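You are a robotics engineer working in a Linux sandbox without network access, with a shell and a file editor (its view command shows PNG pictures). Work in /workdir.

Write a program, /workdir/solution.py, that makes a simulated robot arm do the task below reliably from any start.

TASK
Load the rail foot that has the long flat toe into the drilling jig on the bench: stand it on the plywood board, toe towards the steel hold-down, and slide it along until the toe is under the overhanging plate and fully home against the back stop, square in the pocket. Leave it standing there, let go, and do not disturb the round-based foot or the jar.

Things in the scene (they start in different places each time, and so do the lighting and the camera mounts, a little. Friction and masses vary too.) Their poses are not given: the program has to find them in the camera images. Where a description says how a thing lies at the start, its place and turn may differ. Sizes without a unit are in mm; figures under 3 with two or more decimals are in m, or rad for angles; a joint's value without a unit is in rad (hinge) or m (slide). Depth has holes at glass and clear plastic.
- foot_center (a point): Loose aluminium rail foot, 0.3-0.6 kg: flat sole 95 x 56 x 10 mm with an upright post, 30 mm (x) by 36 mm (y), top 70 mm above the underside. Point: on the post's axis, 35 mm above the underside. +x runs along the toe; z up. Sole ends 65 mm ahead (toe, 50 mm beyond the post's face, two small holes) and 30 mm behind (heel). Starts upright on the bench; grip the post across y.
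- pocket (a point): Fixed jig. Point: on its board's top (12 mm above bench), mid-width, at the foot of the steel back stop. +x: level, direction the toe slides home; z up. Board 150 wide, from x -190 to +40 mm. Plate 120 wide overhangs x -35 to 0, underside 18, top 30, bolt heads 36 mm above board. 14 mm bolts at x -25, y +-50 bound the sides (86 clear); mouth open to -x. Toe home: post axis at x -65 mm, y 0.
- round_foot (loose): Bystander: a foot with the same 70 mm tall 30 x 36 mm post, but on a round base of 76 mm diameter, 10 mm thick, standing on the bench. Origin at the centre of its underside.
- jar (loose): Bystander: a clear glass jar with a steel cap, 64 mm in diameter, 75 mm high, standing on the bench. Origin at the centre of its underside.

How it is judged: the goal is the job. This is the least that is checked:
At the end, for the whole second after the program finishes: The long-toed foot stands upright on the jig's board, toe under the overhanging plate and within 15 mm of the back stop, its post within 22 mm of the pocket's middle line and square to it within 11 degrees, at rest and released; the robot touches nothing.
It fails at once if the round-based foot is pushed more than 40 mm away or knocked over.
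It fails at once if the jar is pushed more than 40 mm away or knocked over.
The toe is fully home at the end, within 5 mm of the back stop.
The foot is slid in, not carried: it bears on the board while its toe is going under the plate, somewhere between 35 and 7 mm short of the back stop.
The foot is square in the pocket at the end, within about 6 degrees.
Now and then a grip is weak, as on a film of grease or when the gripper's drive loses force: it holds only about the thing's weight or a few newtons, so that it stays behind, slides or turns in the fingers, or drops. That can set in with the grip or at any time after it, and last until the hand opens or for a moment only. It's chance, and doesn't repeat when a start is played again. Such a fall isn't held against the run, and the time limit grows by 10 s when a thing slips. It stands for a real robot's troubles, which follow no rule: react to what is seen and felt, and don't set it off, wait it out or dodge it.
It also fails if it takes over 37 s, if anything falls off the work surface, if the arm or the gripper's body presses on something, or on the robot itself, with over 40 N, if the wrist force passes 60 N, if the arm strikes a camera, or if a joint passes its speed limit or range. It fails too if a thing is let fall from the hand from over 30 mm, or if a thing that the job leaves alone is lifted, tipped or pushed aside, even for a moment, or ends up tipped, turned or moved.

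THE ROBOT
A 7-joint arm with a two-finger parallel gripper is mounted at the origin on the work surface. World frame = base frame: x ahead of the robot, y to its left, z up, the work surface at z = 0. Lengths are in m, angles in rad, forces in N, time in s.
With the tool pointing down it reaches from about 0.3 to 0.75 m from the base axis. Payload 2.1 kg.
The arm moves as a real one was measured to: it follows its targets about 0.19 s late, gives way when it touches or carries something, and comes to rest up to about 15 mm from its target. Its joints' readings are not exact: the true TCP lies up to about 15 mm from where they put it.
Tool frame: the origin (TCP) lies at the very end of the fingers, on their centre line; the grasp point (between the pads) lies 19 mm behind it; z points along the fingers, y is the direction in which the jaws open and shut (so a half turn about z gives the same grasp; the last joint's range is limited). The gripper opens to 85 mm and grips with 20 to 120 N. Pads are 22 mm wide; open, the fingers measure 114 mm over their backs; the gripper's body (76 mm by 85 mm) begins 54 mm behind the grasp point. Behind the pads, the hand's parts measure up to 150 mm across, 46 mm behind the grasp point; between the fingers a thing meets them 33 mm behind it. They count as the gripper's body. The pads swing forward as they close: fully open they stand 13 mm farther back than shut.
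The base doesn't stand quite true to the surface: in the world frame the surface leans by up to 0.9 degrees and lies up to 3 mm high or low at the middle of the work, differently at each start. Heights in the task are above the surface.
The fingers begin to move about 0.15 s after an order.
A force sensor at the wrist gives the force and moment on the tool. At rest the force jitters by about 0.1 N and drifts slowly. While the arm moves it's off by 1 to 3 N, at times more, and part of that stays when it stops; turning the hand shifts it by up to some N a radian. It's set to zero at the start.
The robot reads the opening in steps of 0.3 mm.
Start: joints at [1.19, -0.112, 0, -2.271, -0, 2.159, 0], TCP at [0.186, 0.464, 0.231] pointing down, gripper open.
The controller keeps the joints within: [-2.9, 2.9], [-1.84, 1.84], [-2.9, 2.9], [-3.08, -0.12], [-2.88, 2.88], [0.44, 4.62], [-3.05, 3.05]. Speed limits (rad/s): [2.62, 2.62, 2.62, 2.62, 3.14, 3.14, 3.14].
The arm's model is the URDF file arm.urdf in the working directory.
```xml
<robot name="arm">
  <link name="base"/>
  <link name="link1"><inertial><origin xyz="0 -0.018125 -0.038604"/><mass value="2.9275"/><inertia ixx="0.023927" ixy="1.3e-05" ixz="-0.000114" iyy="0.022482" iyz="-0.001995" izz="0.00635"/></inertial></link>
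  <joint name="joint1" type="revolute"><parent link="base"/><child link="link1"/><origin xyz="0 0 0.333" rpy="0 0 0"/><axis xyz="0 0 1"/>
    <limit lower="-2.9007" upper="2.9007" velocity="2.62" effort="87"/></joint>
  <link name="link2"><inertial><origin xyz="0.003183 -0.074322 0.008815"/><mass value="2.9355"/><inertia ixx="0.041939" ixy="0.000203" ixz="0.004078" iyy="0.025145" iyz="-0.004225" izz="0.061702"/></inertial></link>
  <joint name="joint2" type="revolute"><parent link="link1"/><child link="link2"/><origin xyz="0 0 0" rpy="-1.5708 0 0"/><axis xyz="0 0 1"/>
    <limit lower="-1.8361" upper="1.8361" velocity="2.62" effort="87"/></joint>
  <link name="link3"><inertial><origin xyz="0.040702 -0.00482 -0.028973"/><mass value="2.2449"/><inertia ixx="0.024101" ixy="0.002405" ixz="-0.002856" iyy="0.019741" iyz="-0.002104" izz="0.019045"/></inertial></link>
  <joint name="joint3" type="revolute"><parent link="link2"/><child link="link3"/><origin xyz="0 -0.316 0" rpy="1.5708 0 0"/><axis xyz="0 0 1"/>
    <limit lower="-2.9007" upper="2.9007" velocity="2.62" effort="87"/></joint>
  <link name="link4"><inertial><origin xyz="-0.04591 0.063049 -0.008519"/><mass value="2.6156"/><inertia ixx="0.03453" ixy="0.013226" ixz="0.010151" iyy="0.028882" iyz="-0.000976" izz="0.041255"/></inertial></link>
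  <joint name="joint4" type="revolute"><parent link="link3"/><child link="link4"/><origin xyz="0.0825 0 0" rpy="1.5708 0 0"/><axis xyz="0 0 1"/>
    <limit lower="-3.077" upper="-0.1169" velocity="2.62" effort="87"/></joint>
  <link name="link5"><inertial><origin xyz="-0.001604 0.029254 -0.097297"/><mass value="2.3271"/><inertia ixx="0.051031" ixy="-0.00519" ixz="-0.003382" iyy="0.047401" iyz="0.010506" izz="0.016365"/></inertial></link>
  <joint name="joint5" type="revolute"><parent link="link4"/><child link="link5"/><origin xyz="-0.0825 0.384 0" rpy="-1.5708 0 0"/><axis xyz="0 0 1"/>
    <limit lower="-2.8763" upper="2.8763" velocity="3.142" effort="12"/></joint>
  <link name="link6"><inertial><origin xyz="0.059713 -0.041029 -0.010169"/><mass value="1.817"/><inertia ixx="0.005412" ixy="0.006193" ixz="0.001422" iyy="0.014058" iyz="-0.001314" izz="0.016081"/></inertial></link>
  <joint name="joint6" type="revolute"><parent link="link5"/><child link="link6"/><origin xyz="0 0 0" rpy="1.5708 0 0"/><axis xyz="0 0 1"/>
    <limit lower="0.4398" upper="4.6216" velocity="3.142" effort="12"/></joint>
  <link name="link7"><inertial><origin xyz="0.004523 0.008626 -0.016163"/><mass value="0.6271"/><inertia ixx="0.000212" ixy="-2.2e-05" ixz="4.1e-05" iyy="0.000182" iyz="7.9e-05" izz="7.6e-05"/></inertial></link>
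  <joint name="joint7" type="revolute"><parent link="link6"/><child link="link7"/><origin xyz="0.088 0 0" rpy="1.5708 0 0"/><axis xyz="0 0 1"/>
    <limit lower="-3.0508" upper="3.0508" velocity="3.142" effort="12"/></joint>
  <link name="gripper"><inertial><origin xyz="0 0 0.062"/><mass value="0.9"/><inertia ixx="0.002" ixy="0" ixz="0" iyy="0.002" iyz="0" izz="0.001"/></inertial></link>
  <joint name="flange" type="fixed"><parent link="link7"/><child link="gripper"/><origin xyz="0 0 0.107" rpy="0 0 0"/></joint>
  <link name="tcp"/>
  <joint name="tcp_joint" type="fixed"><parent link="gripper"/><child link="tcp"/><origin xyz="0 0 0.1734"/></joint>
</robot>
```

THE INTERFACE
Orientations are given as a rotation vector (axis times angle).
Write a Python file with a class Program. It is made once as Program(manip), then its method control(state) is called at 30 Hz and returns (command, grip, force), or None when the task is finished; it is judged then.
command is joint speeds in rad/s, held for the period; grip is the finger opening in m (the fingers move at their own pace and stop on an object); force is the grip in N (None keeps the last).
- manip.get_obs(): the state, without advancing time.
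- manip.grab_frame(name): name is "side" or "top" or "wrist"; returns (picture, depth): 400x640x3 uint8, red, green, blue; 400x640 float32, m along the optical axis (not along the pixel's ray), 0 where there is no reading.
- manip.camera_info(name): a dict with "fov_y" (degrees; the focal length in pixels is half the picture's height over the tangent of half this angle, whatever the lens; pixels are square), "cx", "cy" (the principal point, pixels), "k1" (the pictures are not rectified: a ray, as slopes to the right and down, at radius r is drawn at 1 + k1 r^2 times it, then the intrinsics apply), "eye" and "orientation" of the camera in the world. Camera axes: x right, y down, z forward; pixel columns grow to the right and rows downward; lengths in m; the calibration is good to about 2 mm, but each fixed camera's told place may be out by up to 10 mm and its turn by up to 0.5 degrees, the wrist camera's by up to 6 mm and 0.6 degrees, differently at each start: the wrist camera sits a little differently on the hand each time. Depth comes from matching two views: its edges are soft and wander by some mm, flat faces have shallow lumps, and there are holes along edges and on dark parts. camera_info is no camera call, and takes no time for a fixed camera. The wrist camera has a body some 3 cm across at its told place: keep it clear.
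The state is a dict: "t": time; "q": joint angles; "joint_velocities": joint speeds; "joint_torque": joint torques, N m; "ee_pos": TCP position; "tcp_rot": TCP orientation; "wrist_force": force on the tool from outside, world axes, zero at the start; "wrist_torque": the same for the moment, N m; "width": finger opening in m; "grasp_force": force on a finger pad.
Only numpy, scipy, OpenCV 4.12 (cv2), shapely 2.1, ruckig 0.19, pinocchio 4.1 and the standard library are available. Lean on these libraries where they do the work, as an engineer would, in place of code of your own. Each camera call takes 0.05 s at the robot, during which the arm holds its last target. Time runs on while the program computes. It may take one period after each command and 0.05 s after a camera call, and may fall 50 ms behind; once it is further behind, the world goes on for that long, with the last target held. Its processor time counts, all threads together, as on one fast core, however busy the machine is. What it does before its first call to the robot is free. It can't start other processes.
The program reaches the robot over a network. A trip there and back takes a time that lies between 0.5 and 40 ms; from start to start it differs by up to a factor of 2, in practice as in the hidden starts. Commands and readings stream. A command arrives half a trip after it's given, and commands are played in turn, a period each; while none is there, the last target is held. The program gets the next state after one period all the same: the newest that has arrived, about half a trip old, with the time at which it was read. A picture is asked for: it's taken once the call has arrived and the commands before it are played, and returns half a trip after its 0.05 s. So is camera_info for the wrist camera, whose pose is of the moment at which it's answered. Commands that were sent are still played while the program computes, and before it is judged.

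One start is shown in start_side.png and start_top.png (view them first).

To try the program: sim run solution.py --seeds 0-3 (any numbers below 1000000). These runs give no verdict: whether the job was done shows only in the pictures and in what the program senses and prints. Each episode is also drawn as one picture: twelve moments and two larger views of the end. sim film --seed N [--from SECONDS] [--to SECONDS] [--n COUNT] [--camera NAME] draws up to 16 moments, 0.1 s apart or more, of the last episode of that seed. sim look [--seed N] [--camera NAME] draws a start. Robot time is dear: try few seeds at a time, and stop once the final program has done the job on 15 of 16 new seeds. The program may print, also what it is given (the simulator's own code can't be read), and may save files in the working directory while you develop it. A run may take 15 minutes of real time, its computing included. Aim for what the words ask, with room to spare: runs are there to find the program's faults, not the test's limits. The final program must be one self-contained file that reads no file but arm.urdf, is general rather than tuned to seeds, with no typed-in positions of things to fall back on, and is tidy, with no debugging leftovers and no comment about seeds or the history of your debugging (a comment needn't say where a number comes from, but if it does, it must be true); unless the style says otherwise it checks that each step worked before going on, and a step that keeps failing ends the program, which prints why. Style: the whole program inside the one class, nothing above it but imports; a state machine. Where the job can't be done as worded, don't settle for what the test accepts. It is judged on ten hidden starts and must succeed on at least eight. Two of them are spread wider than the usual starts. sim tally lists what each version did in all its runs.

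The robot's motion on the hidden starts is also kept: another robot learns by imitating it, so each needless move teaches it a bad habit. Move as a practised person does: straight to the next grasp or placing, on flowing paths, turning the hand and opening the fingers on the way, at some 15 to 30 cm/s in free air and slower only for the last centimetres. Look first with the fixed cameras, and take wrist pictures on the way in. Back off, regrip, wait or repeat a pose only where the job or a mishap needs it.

View /workdir/start_side.png

View /workdir/start_top.png

```bash
cd /workdir; ls -la; sim --help; sim run --help; sim look --help; sim film --help; nproc; python -V
```

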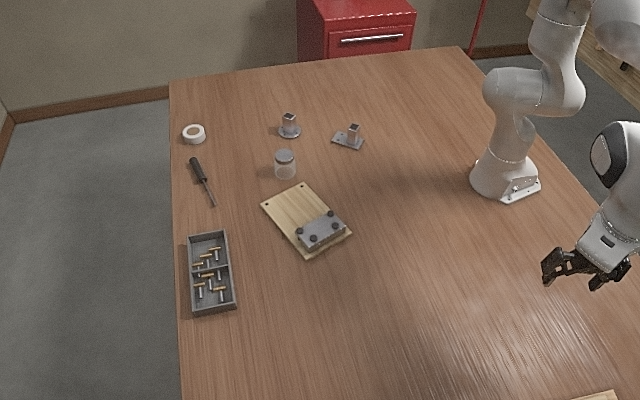

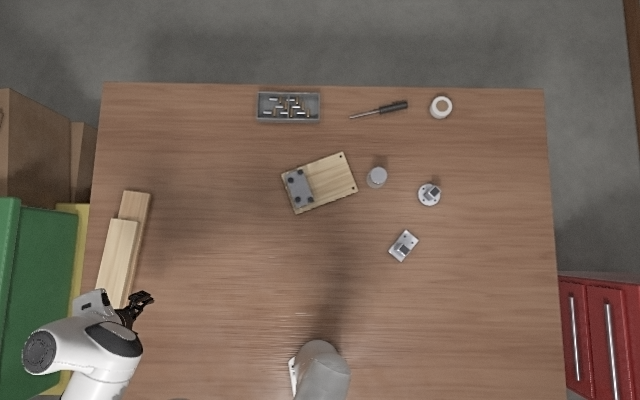

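```text
total 708
drwxr-xr-x  3 agent agent   4096 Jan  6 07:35 .
drwxr-xr-x 23 root  root    4096 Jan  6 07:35 ..
-rw-r--r--  1 agent agent   3548 Jan  1  1970 arm.urdf
drwxr-xr-x  2 agent agent   4096 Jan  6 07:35 pics
-rw-r--r--  1 agent agent 389270 Jan  1  1970 start_side.png
-rw-r--r--  1 agent agent 314057 Jan  1  1970 start_top.png
usage: sim [-h] {run,look,film,tally} ...

positional arguments:
  {run,look,film,tally}

options:
  -h, --help            show this help message and exit
usage: sim run [-h] [--seeds SEEDS] [--film] program

positional arguments:
  program

options:
  -h, --help     show this help message and exit
  --seeds SEEDS
  --film
usage: sim look [-h] [--seed SEED] [--camera CAMERA]

options:
  -h, --help       show this help message and exit
  --seed SEED
  --camera CAMERA
usage: sim film [-h] [--seed SEED] [--from START] [--to STOP] [--n N]
                [--camera CAMERA]

options:
  -h, --help       show this help message and exit
  --seed SEED
  --from START
  --to STOP
  --n N
  --camera CAMERA
4
Python 3.13.15
```

```bash
cd /workdir; mkdir -p data; cat > cap.py <<'E'
import numpy as np, pickle, glob, time
class Program:
    def __init__(s, m):
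        s.m=m
    def control(s, st):
        d={'st':st}
        for n in ['top','side','wrist']:
            d[n]=(s.m.grab_frame(n), s.m.camera_info(n))
            print(n,d[n][1], s.m.get_obs()['t'])
        print(st)
        k=len(glob.glob('/workdir/data/s*.pkl'))
        pickle.dump(d,open('/workdir/data/s%02d_%d.pkl'%(k,int(time.time()*1000)%100000),'wb'))
        return None
E
time sim run cap.py --seeds 0-1; ls data pics; sim tally
```

```text
seed 0: ran (1.46 s)
  peaks (forces smoothed over 0.04 s; joint_speed as a share of its limit): {'wrist_N': 0.03, 'joint_speed': 0.0}
  printed:
    top {'fov_y': 59.27892631143063, 'cx': 321.10802512665686, 'cy': 198.2488571556576, 'k1': 0.006873962979632622, 'eye': array([ 0.36119682, -0.0360052 ,  1.18433669]), 'orientation': array([-2.12442687,  2.14727941, -0.16368449])} 0.05
    side {'fov_y': 50.95645457316489, 'cx': 321.083076972131, 'cy': 202.9244678986314, 'k1': -0.10417088396909477, 'eye': array([0.73831847, 0.67948728, 0.92236932]), 'orientation': array([-0.34452172, -2.83535388,  1.03209546])} 0.1
    wrist {'fov_y': 52.678656163450434, 'cx': 321.3121573256015, 'cy': 199.91347551223026, 'k1': -0.05769332680948389, 'eye': array([0.1718709 , 0.3825323 , 0.37394422]), 'orientation': array([0.57520827, 2.98926803, 0.47933427])} 0.1583
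    {'t': 0.0, 'q': array([ 1.18999694e+00, -1.12137548e-01,  6.04450187e-06, -2.27275587e+00,
           -4.25375944e-08,  2.15925193e+00,  6.11652231e-06]), 'joint_velocities': array([-0.00113749, -0.00084341, -0.00137227, -0.00037513,  0.00028029,
            0.00193589,  0.00020705]), 'joint_torque': array([ -0.10727681, -27.17190069,  -0.20364421,  22.96074649,
             0.65504607,   2.42796313,   0.03710581]), 'ee_pos': array([0.18554774, 0.46348333, 0.23070219]), 'tcp_rot': array([ 2.60107284e+00,  1.76045620e+00, -1.77641292e-03]), 'wrist_force': array([0., 0., 0.]), 'wrist_torque': array([-0.00146942, -0.00095048, -0.00221025]), 'grasp_force': 0.0, 'width': 0.0854}
seed 1: ran (1.46 s)
  peaks (forces smoothed over 0.04 s; joint_speed as a share of its limit): {'wrist_N': 0.03, 'joint_speed': 0.0}
  printed:
    top {'fov_y': 59.27892631143063, 'cx': 321.10802512665686, 'cy': 198.2488571556576, 'k1': 0.006873962979632622, 'eye': array([ 0.35335566, -0.01304718,  1.20179736]), 'orientation': array([-2.11663686,  2.16003065, -0.16254328])} 0.05
    side {'fov_y': 50.95645457316489, 'cx': 321.083076972131, 'cy': 202.9244678986314, 'k1': -0.10417088396909477, 'eye': array([0.74927715, 0.70183971, 0.92544517]), 'orientation': array([-0.41137551, -2.82722593,  1.04654989])} 0.1
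    wrist {'fov_y': 52.678656163450434, 'cx': 321.3121573256015, 'cy': 199.91347551223026, 'k1': -0.05769332680948389, 'eye': array([0.17186983, 0.38253737, 0.373942  ]), 'orientation': array([0.57520855, 2.98926709, 0.47933704])} 0.1583
    {'t': 0.0, 'q': array([ 1.19000055e+00, -1.12121890e-01,  5.38995316e-07, -2.27274929e+00,
            1.12244051e-06,  2.15926600e+00, -1.31282304e-06]), 'joint_velocities': array([-0.00113711,  0.00045813,  0.00155858,  0.001427  ,  0.00093562,
            0.00112337,  0.00044013]), 'joint_torque': array([ -0.32730911, -26.81990601,  -0.44107519,  23.09462467,
             0.67213306,   2.46095097,   0.03637985]), 'ee_pos': array([0.18555025, 0.46348787, 0.23069859]), 'tcp_rot': array([ 2.60107192e+00,  1.76046491e+00, -1.77132137e-03]), 'wrist_force': array([0., 0., 0.]), 'wrist_torque': array([ 0.00218109, -0.00499024,  0.00147641]), 'grasp_force': 0.0, 'width': 0.0854}
2 run
data:
s00_18503.pkl
s01_18530.pkl

pics:
version 1, cap.py: 2 runs, on seeds 0-1; peak wrist force 0 N, highest fall 0 mm, largest shift of a thing to be left alone 0 mm
The program as it stands hasn't run.

real	0m3.257s
user	0m0.029s
sys	0m0.004s
```

```bash
cd /workdir; sed -i '/print/d' cap.py; sim run cap.py --seeds 2-15 | grep -c ran; ls data pics; cat > mont.py <<'E'
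import pickle,glob,numpy as np,cv2
fs=sorted(glob.glob('data/s*.pkl'))
ims=[pickle.load(open(f,'rb'))['top'][0][0][60:340,180:560,::-1] for f in fs]
cv2.imwrite('m.png',np.vstack([np.hstack(ims[i:i+4]) for i in range(0,16,4)]))
d=pickle.load(open(fs[0],'rb'))
rows=[]
for n in ['top','side','wrist']:
    im,dp=d[n][0]
    v=dp[dp>0]; lo,hi=np.percentile(v,[2,70])
    c=cv2.applyColorMap(np.clip((dp-lo)/(hi-lo)*255,0,255).astype('uint8'),cv2.COLORMAP_TURBO); c[dp==0]=0
    rows.append(np.hstack([im[:,:,::-1],c]))
cv2.imwrite('m2.png',np.vstack(rows))
E
python mont.py
```

View /workdir/m.png

View /workdir/m2.png

```text
14
data:
s00_18503.pkl
s01_18530.pkl
s02_30797.pkl
s03_30837.pkl
s04_30883.pkl
s05_30917.pkl
s06_34148.pkl
s07_34169.pkl
s08_34514.pkl
s09_34553.pkl
s10_37751.pkl
s11_37830.pkl
s12_38136.pkl
s13_38195.pkl
s14_40726.pkl
s15_40842.pkl

pics:
```

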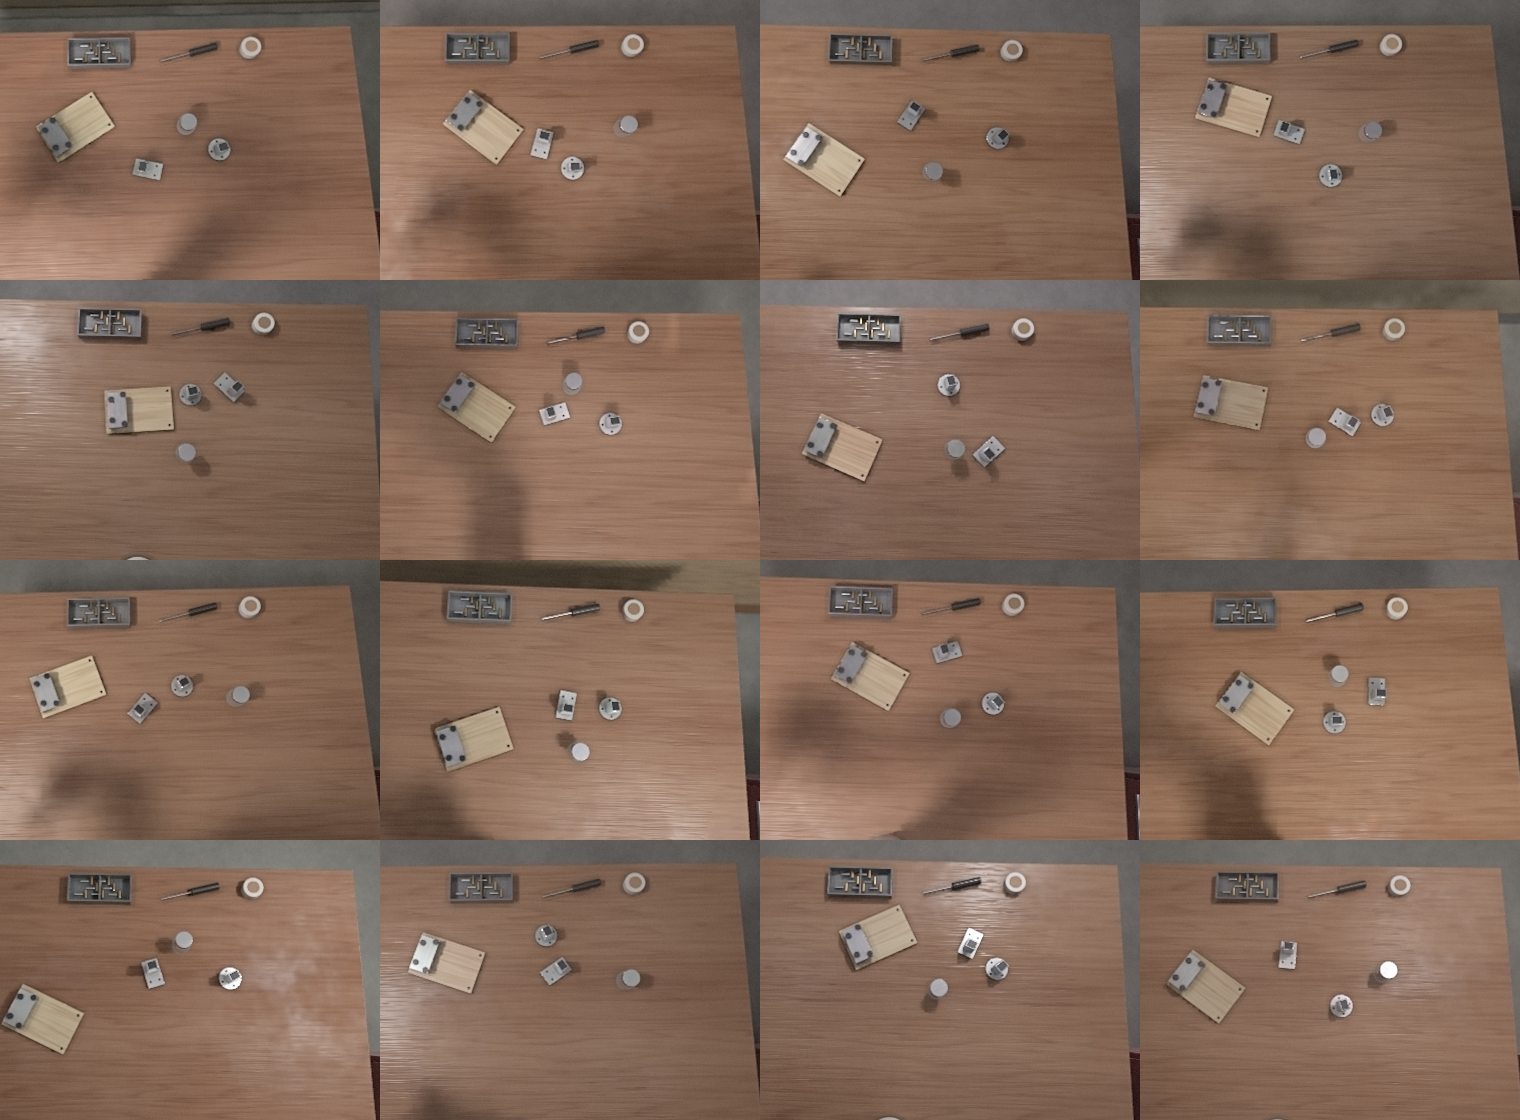

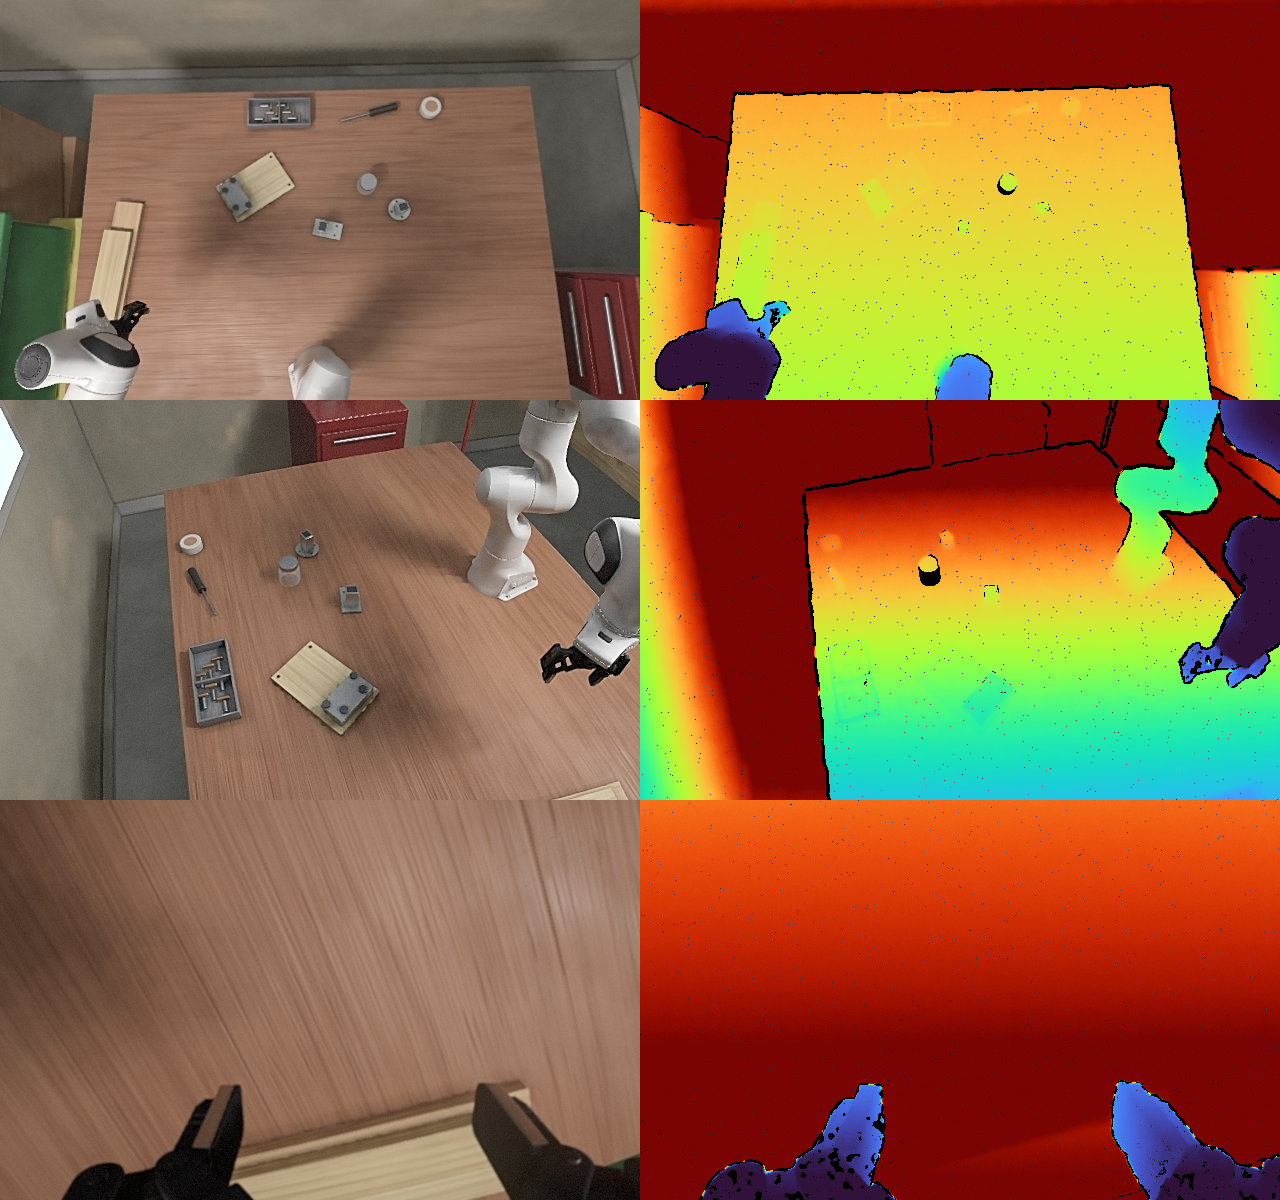

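```bash
cd /workdir; cat > lib.py <<'E'
import numpy as np, cv2
from scipy.spatial.transform import Rotation as Rot
def cloud(dp,ci):
    h,w=dp.shape; f=h/2/np.tan(np.radians(ci['fov_y'])/2)
    u,v=np.meshgrid(np.arange(w),np.arange(h))
    x=(u-ci['cx'])/f;y=(v-ci['cy'])/f
    a,b=x,y
    for _ in range(6):
        s=1+ci['k1']*(a*a+b*b);a=x/s;b=y/s
    P=np.stack([a*dp,b*dp,dp],-1)
    return P@Rot.from_rotvec(ci['orientation']).as_matrix().T+ci['eye']
def plane(P):
    m=np.abs(P[:,2])<0.03
    for t in (0.01,0.005,0.003,0.003):
        c=np.linalg.lstsq(np.c_[P[m,:2],np.ones(m.sum())],P[m,2],rcond=None)[0]
        r=P[:,2]-P[:,:2]@c[:2]-c[2]; m=np.abs(r)<t
    return c,r[m].std()
E
cat > hm.py <<'E'
import pickle,glob
from lib import *
fs=sorted(glob.glob('data/s*.pkl'))
rows=[]
for f in fs[:16]:
  d=pickle.load(open(f,'rb')); row=[]
  for n in ['top','side']:
    (im,dp),ci=d[n]; P=cloud(dp,ci)
    m=(dp>0)&(P[...,0]>.2)&(P[...,0]<.8)&(abs(P[...,1])<.5)
    c,s=plane(P[m]); print(n,c.round(4),round(s,4),end=' ')
    H=P[...,2]-P[...,:2]@c[:2]-c[2]
    col=cv2.applyColorMap(np.clip((H+.005)/.085*255,0,255).astype('uint8'),cv2.COLORMAP_TURBO); col[dp==0]=0
    sl=(slice(130,270),slice(190,450)) if n=='top' else (slice(110,350),slice(230,420))
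    o=np.hstack([im[sl][:,:,::-1],col[sl]]); row.append(cv2.resize(o,None,fx=420/o.shape[0],fy=420/o.shape[0],interpolation=cv2.INTER_NEAREST))
  print(); rows.append(np.hstack(row))
cv2.imwrite('m.png',np.vstack([rows[i] for i in (0,4,14)]))
d=pickle.load(open(fs[0],'rb')); st=d['st']; R=Rot.from_rotvec(st['tcp_rot']); ci=d['wrist'][1]
print(R.inv().apply(ci['eye']-st['ee_pos']), (R.inv()*Rot.from_rotvec(ci['orientation'])).as_matrix())
E
python hm.py
```

View /workdir/m.png

```text
top [-0.0151  0.0068  0.0031] 0.0016 side [-0.0167 -0.0028  0.0042] 0.0015 
top [-0.0027  0.0099  0.006 ] 0.0016 side [-0.0075  0.0127 -0.0019] 0.0015 
top [0.0056 0.0119 0.0056] 0.0016 side [ 0.0097  0.0141 -0.0156] 0.0015 
top [-0.0013  0.0136 -0.0079] 0.0016 side [0.0005 0.0167 0.0008] 0.0015 
top [ 0.0141 -0.0016 -0.0055] 0.0016 side [ 0.0171 -0.0041 -0.0045] 0.0015 
top [-0.0119 -0.0022  0.0008] 0.0016 side [-0.0129  0.0015  0.0029] 0.0015 
top [ 0.0121  0.0116 -0.0067] 0.0016 side [ 0.006  0.012 -0.001] 0.0015 
top [-0.0099 -0.004   0.0048] 0.0016 side [-0.0041  0.0022  0.0052] 0.0015 
top [-0.0086 -0.0062  0.001 ] 0.0016 side [-0.0133  0.002  -0.0084] 0.0015 
top [-0.0055 -0.0014  0.0085] 0.0016 side [-0.0084 -0.0056  0.0054] 0.0015 
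top [-0.0127  0.0119  0.0078] 0.0016 side [-0.014   0.0114  0.0049] 0.0015 
top [ 0.0003 -0.0059 -0.0064] 0.0016 side [ 0.0053 -0.0029 -0.002 ] 0.0015 
top [ 0.013  -0.0022 -0.0066] 0.0016 side [ 0.0092 -0.0083 -0.0025] 0.0015 
top [-0.0025  0.0056  0.0046] 0.0016 side [-0.0168  0.0049  0.0081] 0.0015 
top [ 0.0064 -0.0073 -0.0009] 0.0016 side [ 0.0098 -0.0086 -0.0068] 0.0015 
top [-0.0023  0.0156 -0.0001] 0.0016 side [-0.0013  0.0115 -0.0036] 0.0015 
[-0.08043137  0.0173853  -0.14313406] [[-5.71468764e-04  9.49428619e-01  3.13982439e-01]
 [-9.99999828e-01 -5.83884196e-04 -5.45008191e-05]
 [ 1.31584746e-04 -3.13982416e-01  9.49428789e-01]]
```

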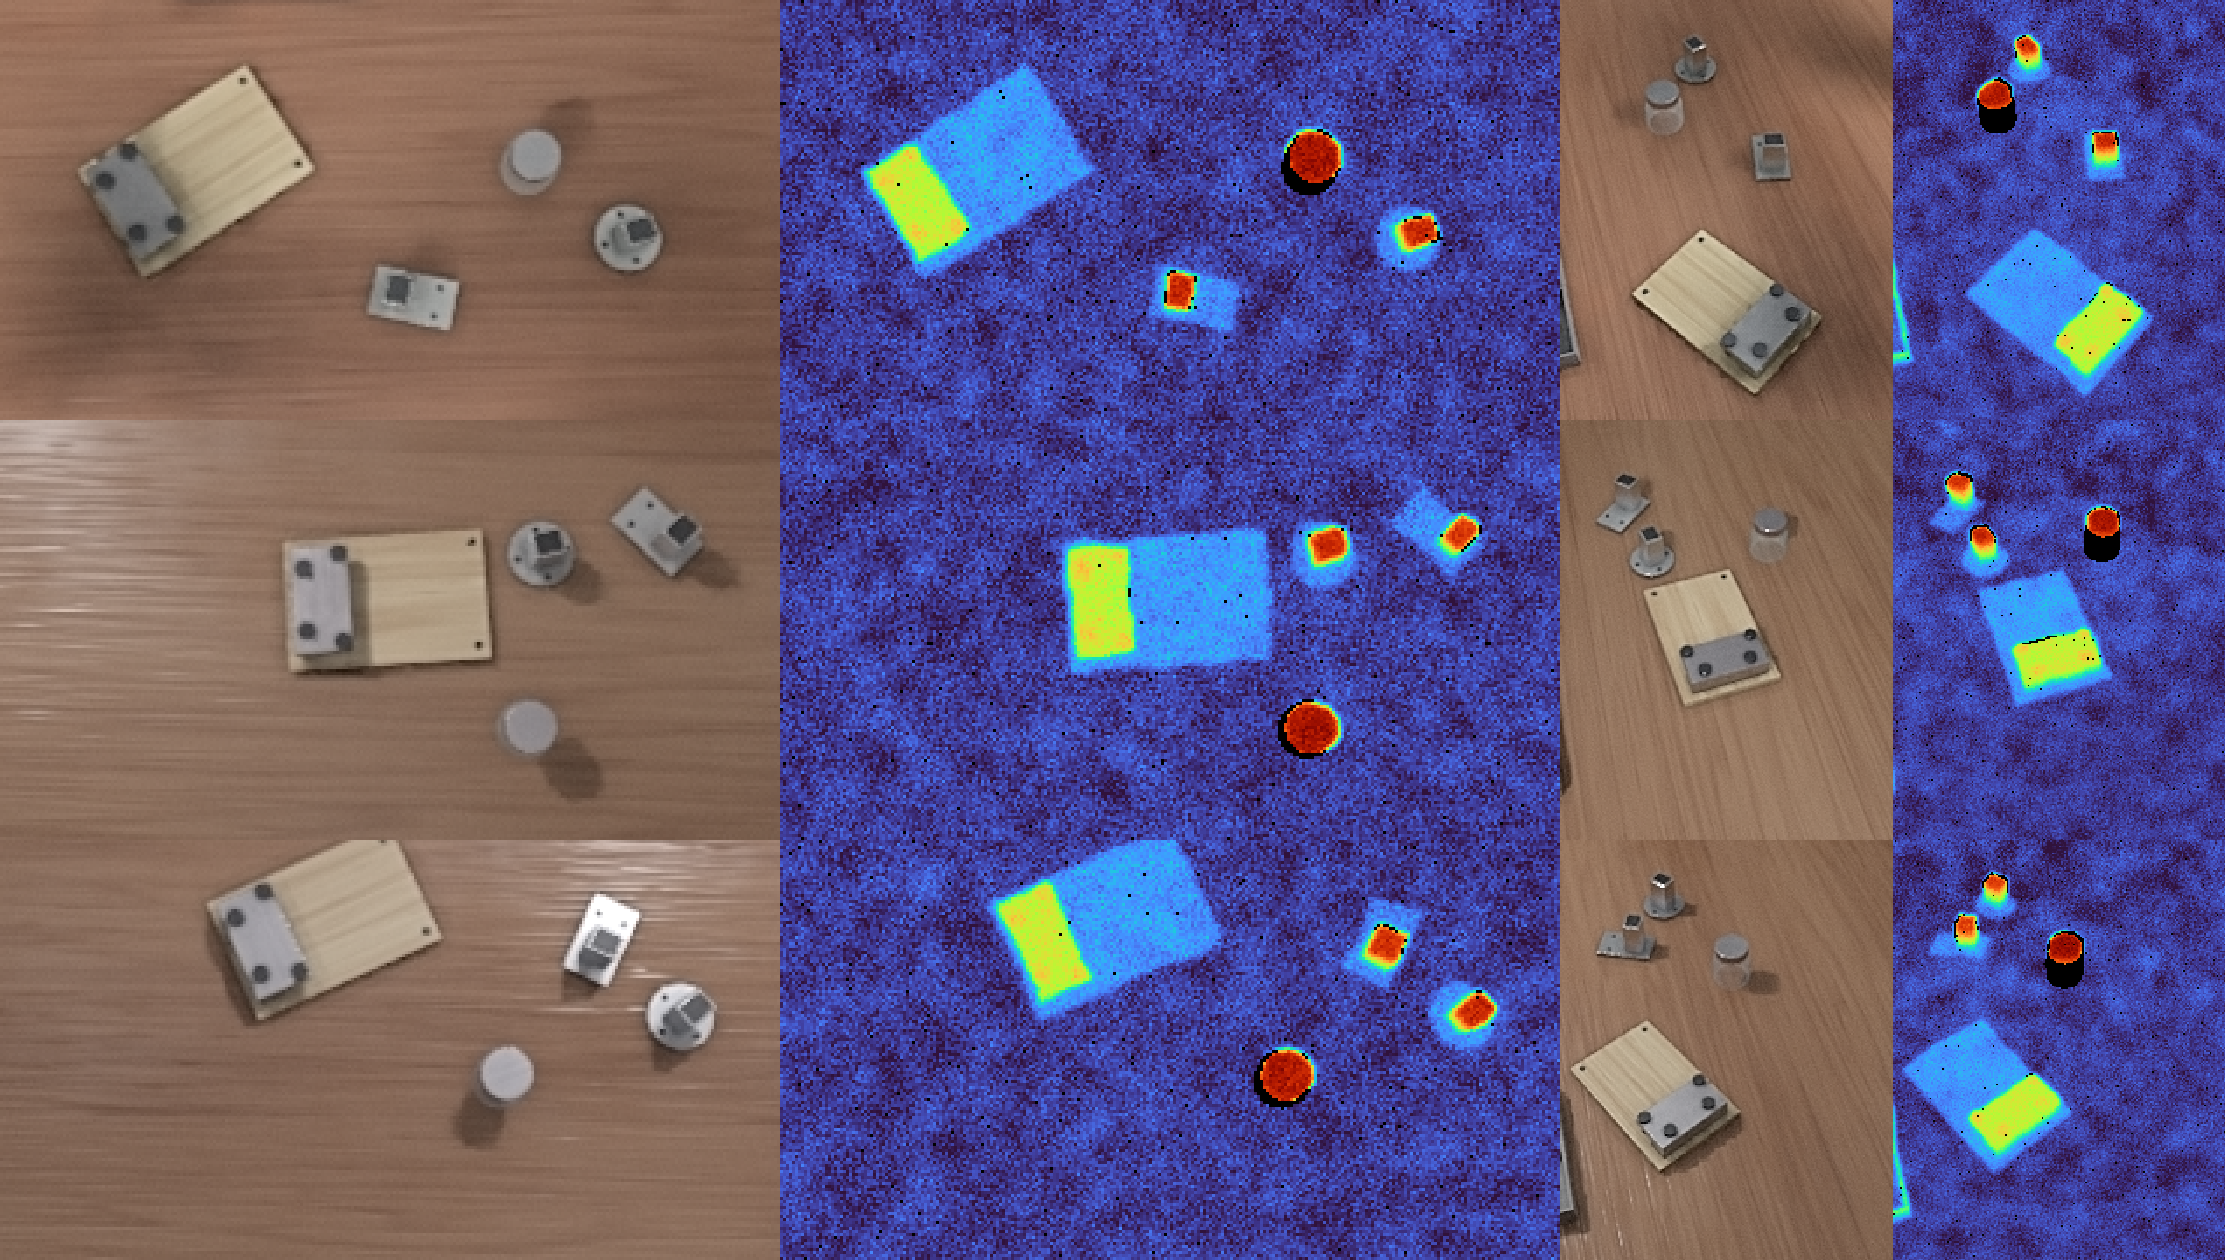

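```bash
cd /workdir; python -c "import matplotlib" ; cat > fing.py <<'E'
import pickle,glob
from lib import *
fs=sorted(glob.glob('data/s*.pkl'))
tiles=[]
for k,f in enumerate(fs):
  d=pickle.load(open(f,'rb')); st=d['st']; (im,dp),ci=d['wrist']
  P=cloud(dp,ci); m=(dp>0)&(dp<.2); T=Rot.from_rotvec(st['tcp_rot']).inv().apply(P[m]-st['ee_pos'])*1000
  c=im[m]
  o=[]
  for s in (1,-1):
    F=T[(T[:,1]*s>0)&(T[:,2]>-45)]
    o.append([np.percentile(F[:,0],[3,50,97]).round(1),np.percentile(F[:,1]*s,[5,30,95]).round(1),np.percentile(F[:,2],[97]).round(1),len(F)])
  print(k,*o[0],'|',*o[1])
  if k<4:
    t=np.full((400,1600,3),255,'uint8')
    for (a,b,ox,oy) in((1,2,400,350),(1,0,1000,200),(0,2,1480,350)):
      for p,cc in zip(T,c):
        if p[2]>-70: cv2.circle(t,(int(ox+p[a]*4),int(oy+p[b]*4)),1,[int(min(255,x*2)) for x in cc[::-1]],-1)
      cv2.drawMarker(t,(ox,oy),(0,0,255))
    tiles.append(t)
cv2.imwrite('m.png',np.vstack(tiles))
E
python fing.py
```

View /workdir/m.png

```text
0 [-8.5 -4.3 18.3] [46.1 46.7 60.4] [-9.6] 2523 | [-9.  -2.7 17.9] [38.7 39.1 53.3] [-11.1] 3819
1 [-7.9 -3.8 18.1] [40.1 40.5 53.3] [-10.6] 2370 | [-8.  -1.3 18.9] [44.6 45.1 58.3] [-10.2] 3620
2 [-6.5 -2.1 22.5] [41.6 42.2 55.3] [-5.2] 2639 | [-6.1  0.3 20.2] [43.5 44.  57.5] [-9.7] 3997
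3 [-15.4 -11.2  12.4] [40.7 41.1 55.4] [-2.5] 2609 | [-14.8  -7.6  11.7] [44.  44.5 57.7] [-7.3] 4018
4 [-11.8  -7.5  17.9] [41.8 42.2 55.5] [-2.1] 2284 | [-11.7  -4.3  17.5] [42.7 43.2 56.8] [-10.6] 3702
5 [-11.8  -7.7  13.6] [42.  42.4 56.5] [-5.] 2883 | [-12.3  -5.7  14.7] [42.8 43.2 56.5] [-6.9] 4180
6 [-10.8  -6.4  17.3] [43.9 44.3 57.7] [-7.2] 2573 | [-11.3  -4.4  16.6] [41.  41.5 55.6] [-9.1] 3699
7 [-11.   -6.8  20.7] [40.3 40.8 54.2] [-6.6] 2151 | [-11.4  -5.3  14.6] [44.5 44.9 57.9] [-14.9] 3249
8 [-11.1  -6.9  16.1] [39.7 40.3 53.9] [-11.8] 2529 | [-11.1  -4.6  13.7] [45.  45.4 58.6] [-13.1] 3667
9 [-9.7 -5.2 19.4] [44.2 44.7 59.1] [-1.6] 2727 | [-9.3 -3.6 17.5] [40.5 41.  54.5] [-10.1] 3434
10 [-7.5 -3.2 19.3] [45.6 46.2 59.6] [-4.9] 2803 | [-7.7 -1.9 17.3] [39.  39.5 53. ] [-9.2] 3683
11 [-6.4 -2.2 19.5] [40.6 41.1 54.9] [-9.3] 2768 | [-6.2 -0.7 18.9] [44.1 44.6 57.9] [-9.4] 3647
12 [-13.2  -8.9  15. ] [42.4 43.  57.3] [-10.1] 2348 | [-12.8  -6.   12.8] [42.3 42.8 55.8] [-13.4] 3631
13 [-11.1  -6.7  21.4] [39.3 39.8 55.1] [-3.2] 2392 | [-11.   -3.7  16. ] [45.3 45.8 58.9] [-12.8] 3620
14 [-8.5 -4.2 19.1] [40.6 41.2 54.7] [-8.5] 2547 | [-8.5 -1.6 17.7] [44.  44.5 58.2] [-12.2] 3942
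15 [-12.2  -7.8  16.1] [47.4 47.8 61. ] [-9.8] 2602 | [-12.   -5.8  13.2] [37.3 37.8 50.9] [-14.1] 3401
Traceback (most recent call last):
  File "<string>", line 1, in <module>
    import matplotlib
ModuleNotFoundError: No module named 'matplotlib'
/workdir/fing.py:18: RuntimeWarning: overflow encountered in scalar multiply
  if p[2]>-70: cv2.circle(t,(int(ox+p[a]*4),int(oy+p[b]*4)),1,[int(min(255,x*2)) for x in cc[::-1]],-1)
```

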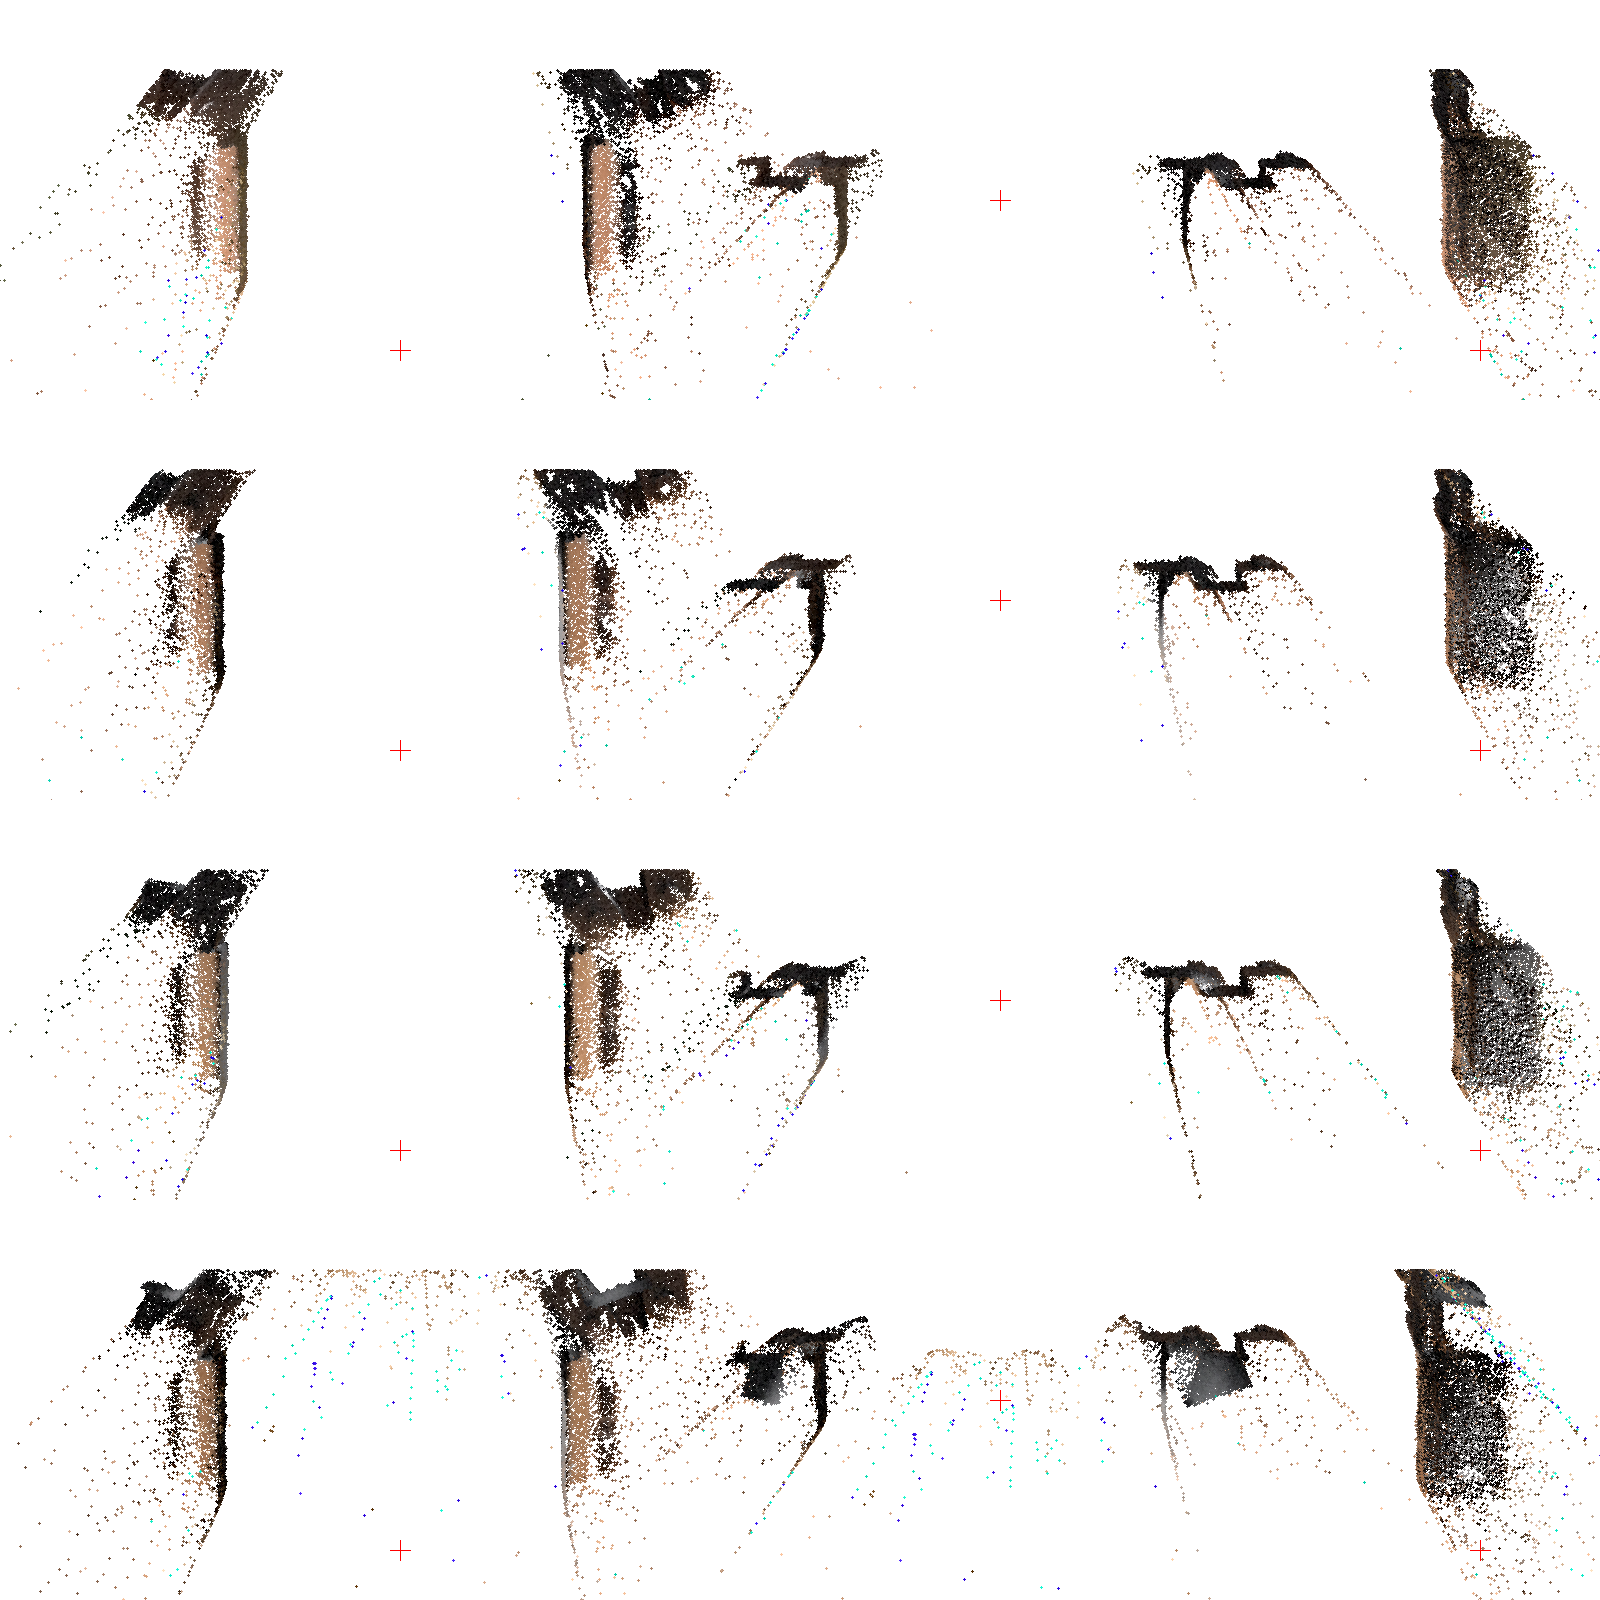

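```bash
cd /workdir; cat > per.py <<'E'
import pickle,glob,time
from lib import *
from scipy.optimize import least_squares
FOOT=np.array([[-.030,.065,-.028,.028,-.05,.010],[-.015,.015,-.018,.018,-.05,.070]])
JIG=np.array([[-.190,.040,-.075,.075,-.05,.012],[-.035,.030,-.06,.06,.030,.042],[0,.030,-.06,.06,0,.042]])
def sdf(B,p):
    d=np.maximum(B[:,None,0::2]-p,p-B[:,None,1::2])
    return (np.linalg.norm(np.maximum(d,0),axis=2)+np.minimum(d.max(2),0)).min(0)
def res(x,B,P):
    c,s=np.cos(x[2]),np.sin(x[2]); q=P-[x[0],x[1],0]
    p=q@np.array([[c,-s,0],[s,c,0],[0,0,1]])
    return np.minimum(sdf(B,p),P[:,2])
if __name__=='__main__':
  for f in sorted(glob.glob('data/s*.pkl')):
    d=pickle.load(open(f,'rb'))
    for n in ['top','side']:
      (im,dp),ci=d[n]; P=cloud(dp,ci)
      r=np.hypot(P[...,0],P[...,1])
      m=(dp>0)&(P[...,0]>.15)&(r<.9)&(r>.22)
      c,s=plane(P[m]); P[...,2]-=P[...,:2]@c[:2]+c[2]; H=P[...,2]
      out=''
      for lo,hi in((.058,.09),(.034,.054)):
        k,L=cv2.connectedComponents((m&(H>lo)&(H<hi)).astype('uint8'))
        for i in range(1,k):
          Q=P[L==i]
          if len(Q)<40: continue
          (cx,cy),sz,a=cv2.minAreaRect(Q[:,:2].astype('f4'))
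          A=P[m&(np.hypot(P[...,0]-cx,P[...,1]-cy)<(.085 if lo>.05 else .22))&(H<.09)]
          if lo>.05 and max(sz)<.056:
            ys=np.arange(0,6.28,.2); sc=[np.minimum(abs(res([cx,cy,y],FOOT,A)),.008).mean() for y in ys]
            o=least_squares(res,[cx,cy,ys[np.argmin(sc)]],args=(FOOT,A),loss='soft_l1',f_scale=.003,x_scale=[1,1,20])
            out+=' post %s %.2f %.2f|'%((o.x*[1000,1000,57.3]).round(1),min(sc)*1000,np.median(sc)*1000)
          elif lo>.05: out+=' other (%.0f %.0f) %s|'%(cx*1000,cy*1000,(np.array(sz)*1000).round())
          elif abs(max(sz)-.12)<.02 and abs(min(sz)-.065)<.02:
            A=A[::3];ys=np.radians(a)+np.arange(4)*np.pi/2; sc=[np.minimum(abs(res([cx,cy,y],JIG,A)),.008).mean() for y in ys]
            t=time.time();o=least_squares(res,[cx,cy,ys[np.argmin(sc)]],args=(JIG,A),loss='soft_l1',f_scale=.003,x_scale=[1,1,10])
            out+=' JIG %s %s %.0fms|'%((o.x*[1000,1000,57.3]).round(1),(np.array(sz)*1000).round(),(time.time()-t)*1000)
      print(f[5:8],n,out)
E
python per.py
```

```text
s00 top  other (585 -166) [54. 56.]| post [ 503.1 -276.3  182.7] 2.29 2.37| post [440.6 -13.7 256.5] 2.04 2.85| JIG [547.6 282.3 122.1] [120.  63.] 39ms|
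s00 side  post [ 501.6 -289.9  259.1] 2.59 2.81| other (590 -184) [60. 60.]| post [444.6 -30.7 255.9] 1.92 2.45| JIG [553.8 263.6 121.6] [123.  67.] 76ms|
s01 top  other (581 -376) [54. 59.]| post [ 549.5 -105.2  164.9] 2.02 2.85| post [ 442.7 -200.2   -4.2] 2.36 2.41| JIG [638.3 158.2  51.6] [ 65. 122.] 38ms|
s01 side  other (573 -383) [73. 46.]| post [ 435.3 -200.5  251.7] 2.34 2.55| post [ 538.4 -106.2  164.8] 2.04 2.91| JIG [624.8 156.8  52. ] [ 73. 127.] 42ms|
s02 top  post [649.9 -71.1 145.1] 2.32 2.86| post [ 557.1 -361.8  306.9] 2.33 2.43| post [ 435.4 -133.5  320.9] 2.86 3.06| JIG [515.8 295.8  57.8] [ 67. 121.] 43ms|
s02 side  post [ 569.9 -357.5  233.7] 2.36 2.66| other (442 -132) [64. 54.]| post [654.4 -68.5 149.9] 2.02 2.71| JIG [519.3 300.4  58.9] [ 72. 125.] 52ms|
s03 top  post [565.9 -37.9 250.4] 2.26 3.02| other (549 -328) [52. 59.]| post [ 408.9 -196.7   89.2] 2.36 2.47| JIG [674.1 208.5  72.3] [ 67. 122.] 28ms|
s03 side  other (553 -326) [71. 47.]| post [ 413.8 -189.4  256.8] 2.32 2.61| post [567.  -35.3 250.7] 2.04 2.71| JIG [672.9 209.9  72.6] [ 71. 120.] 57ms|
s04 top  post [ 631.5 -323.    50.1] 2.13 2.85| post [ 617.1 -174.7  198.6] 2.84 2.89| post [ 410.2 -155.2  298.2] 2.73 2.99| JIG [549.2  79.7  95.5] [125.  66.] 41ms|
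s04 side  post [ 629.1 -310.2   45.1] 2.34 3.16| other (409 -145) [67. 48.]| post [ 611.6 -161.4  268.9] 2.49 2.74| JIG [548.9  87.9  94.7] [120.  75.] 47ms|
s05 top  post [ 662.9 -184.3  332. ] 2.84 3.14| post [ 560.8 -108.9  283.8] 2.10 2.97| post [ 533.  -313.4  284.6] 2.41 2.46| JIG [629.  212.   56.4] [ 69. 120.] 23ms|
s05 side  post [ 538.9 -315.3  258.3] 2.54 2.78| other (673 -186) [61. 50.]| post [ 563.  -110.8  288.6] 2.15 2.74| JIG [632.5 210.2  57.6] [ 72. 120.] 45ms|
s06 top  post [ 662.1 -165.8  335.1] 2.37 2.44| post [ 438.1 -182.   305.5] 2.64 2.88| post [ 428.3 -289.7  314.7] 2.20 2.92| JIG [467.2 260.8  68.5] [ 65. 119.] 30ms|
s06 side  post [ 429.4 -280.4  311.2] 2.62 3.16| other (441 -182) [65. 51.]| post [ 667.7 -160.2  269.7] 2.32 2.52| JIG [472.1 265.4  68.7] [ 74. 121.] 51ms|
s07 top  post [ 566.9 -377.8  311.6] 2.28 2.47| post [ 532.7 -265.4   61.3] 2.13 2.81| post [ 480.6 -146.6  318.8] 2.95 3.07| JIG [618.1 216.8  79.6] [ 66. 123.] 33ms|
s07 side  post [ 565.2 -366.7  265.7] 2.79 3.09| post [ 535.3 -257.9   61.4] 2.75 3.41| other (482 -140) [70. 53.]| JIG [621.4 223.5  79.3] [ 73. 120.] 79ms|
s08 top  post [ 598.5 -163.7    9.2] 2.38 2.47| other (553 -348) [56. 56.]| post [514.6 -13.1 318. ] 2.09 2.96| JIG [584.4 305.7 108.8] [125.  63.] 39ms|
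s08 side  other (550 -348) [68. 49.]| post [ 594.2 -161.   255.9] 2.41 2.65| post [502.  -13.4 317.3] 2.08 2.87| JIG [571.  304.4 109.8] [122.  69.] 54ms|
s09 top  post [ 517.3 -345.3  279.1] 2.32 2.47| post [ 508.2 -191.8  351. ] 2.04 2.83| post [ 371.1 -227.4  261.5] 2.82 3.07| JIG [378.5 187.7 110. ] [119.  67.] 36ms|
s09 side  post [ 514.6 -354.6  187.5] 2.45 2.75| other (364 -238) [67. 45.]| post [ 499.8 -197.8  349.5] 2.45 3.15| JIG [371.1 180.7 110.2] [124.  70.] 63ms|
s10 top  post [ 685.7 -172.9  287.5] 2.16 2.99| post [ 512.2 -347.9  306.2] 2.42 2.55| post [ 459.3 -197.9  274.5] 2.67 2.90| JIG [633.4 143.1  62.7] [ 65. 114.] 48ms|
s10 side  post [ 511.3 -337.2  287.2] 2.55 2.90| other (458 -192) [65. 49.]| post [ 685.2 -164.4  289.3] 2.32 2.80| JIG [630.9 154.5  63.1] [ 75. 123.] 43ms|
s11 top  other (610 -203) [56. 57.]| post [ 544.3 -338.4  355.9] 2.17 2.94| post [ 452.4 -190.     7. ] 2.45 2.49| JIG [551.9 146.6  54.4] [ 64. 117.] 60ms|
s11 side  post [ 562.3 -337.9  356.3] 2.58 3.11| post [ 475.  -191.9  183.2] 2.64 2.78| other (629 -207) [70. 51.]| JIG [570.2 142.3  53.8] [ 77. 120.] 52ms|
s12 top  other (663 -162) [50. 58.]| post [581.5 -58.9 195.7] 2.14 2.99| post [ 545.2 -327.5  332.7] 2.29 2.42| JIG [439.8 373.8  64.7] [ 72. 121.] 37ms|
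s12 side  post [ 553.5 -330.4  261.1] 2.61 2.81| other (670 -165) [59. 58.]| post [582.9 -63.5 194.5] 1.93 2.60| JIG [436.8 368.   65.7] [ 70. 122.] 70ms|
s13 top  post [ 692.9 -105.5    5.8] 2.41 2.49| post [ 583.3 -148.9  126.1] 2.01 2.91| other (536 -370) [49. 58.]| JIG [629.  315.8  71.8] [ 67. 121.] 36ms|
s13 side  other (522 -385) [65. 50.]| post [ 566.  -157.1  125.3] 2.44 3.04| post [ 680.9 -112.   270.6] 2.40 2.67| JIG [613.7 307.3  71.2] [ 70. 120.] 87ms|
s14 top  post [ 634.  -251.7  336.2] 2.07 2.78| post [ 562.7 -346.   296.8] 2.36 2.46| post [ 485.2 -140.9  321.4] 2.75 2.90| JIG [633.7 130.1 115.5] [120.  63.] 32ms|
s14 side  post [ 573.5 -356.8  263. ] 2.65 2.85| post [ 643.1 -259.4  334.4] 2.37 3.00| other (493 -157) [67. 52.]| JIG [639.7 117.9 116.4] [122.  73.] 74ms|
s15 top  post [633.9 -25.2 176.5] 2.05 2.87| other (554 -352) [57. 53.]| post [ 442.9 -212.5  100.6] 2.40 2.47| JIG [545.1 320.   55.3] [ 65. 118.] 45ms|
s15 side  other (549 -354) [72. 46.]| post [ 434.9 -205.2  280.2] 2.50 2.78| post [627.2 -25.3 174.9] 2.08 2.96| JIG [541.2 319.6  55.1] [ 71. 119.] 65ms|
```

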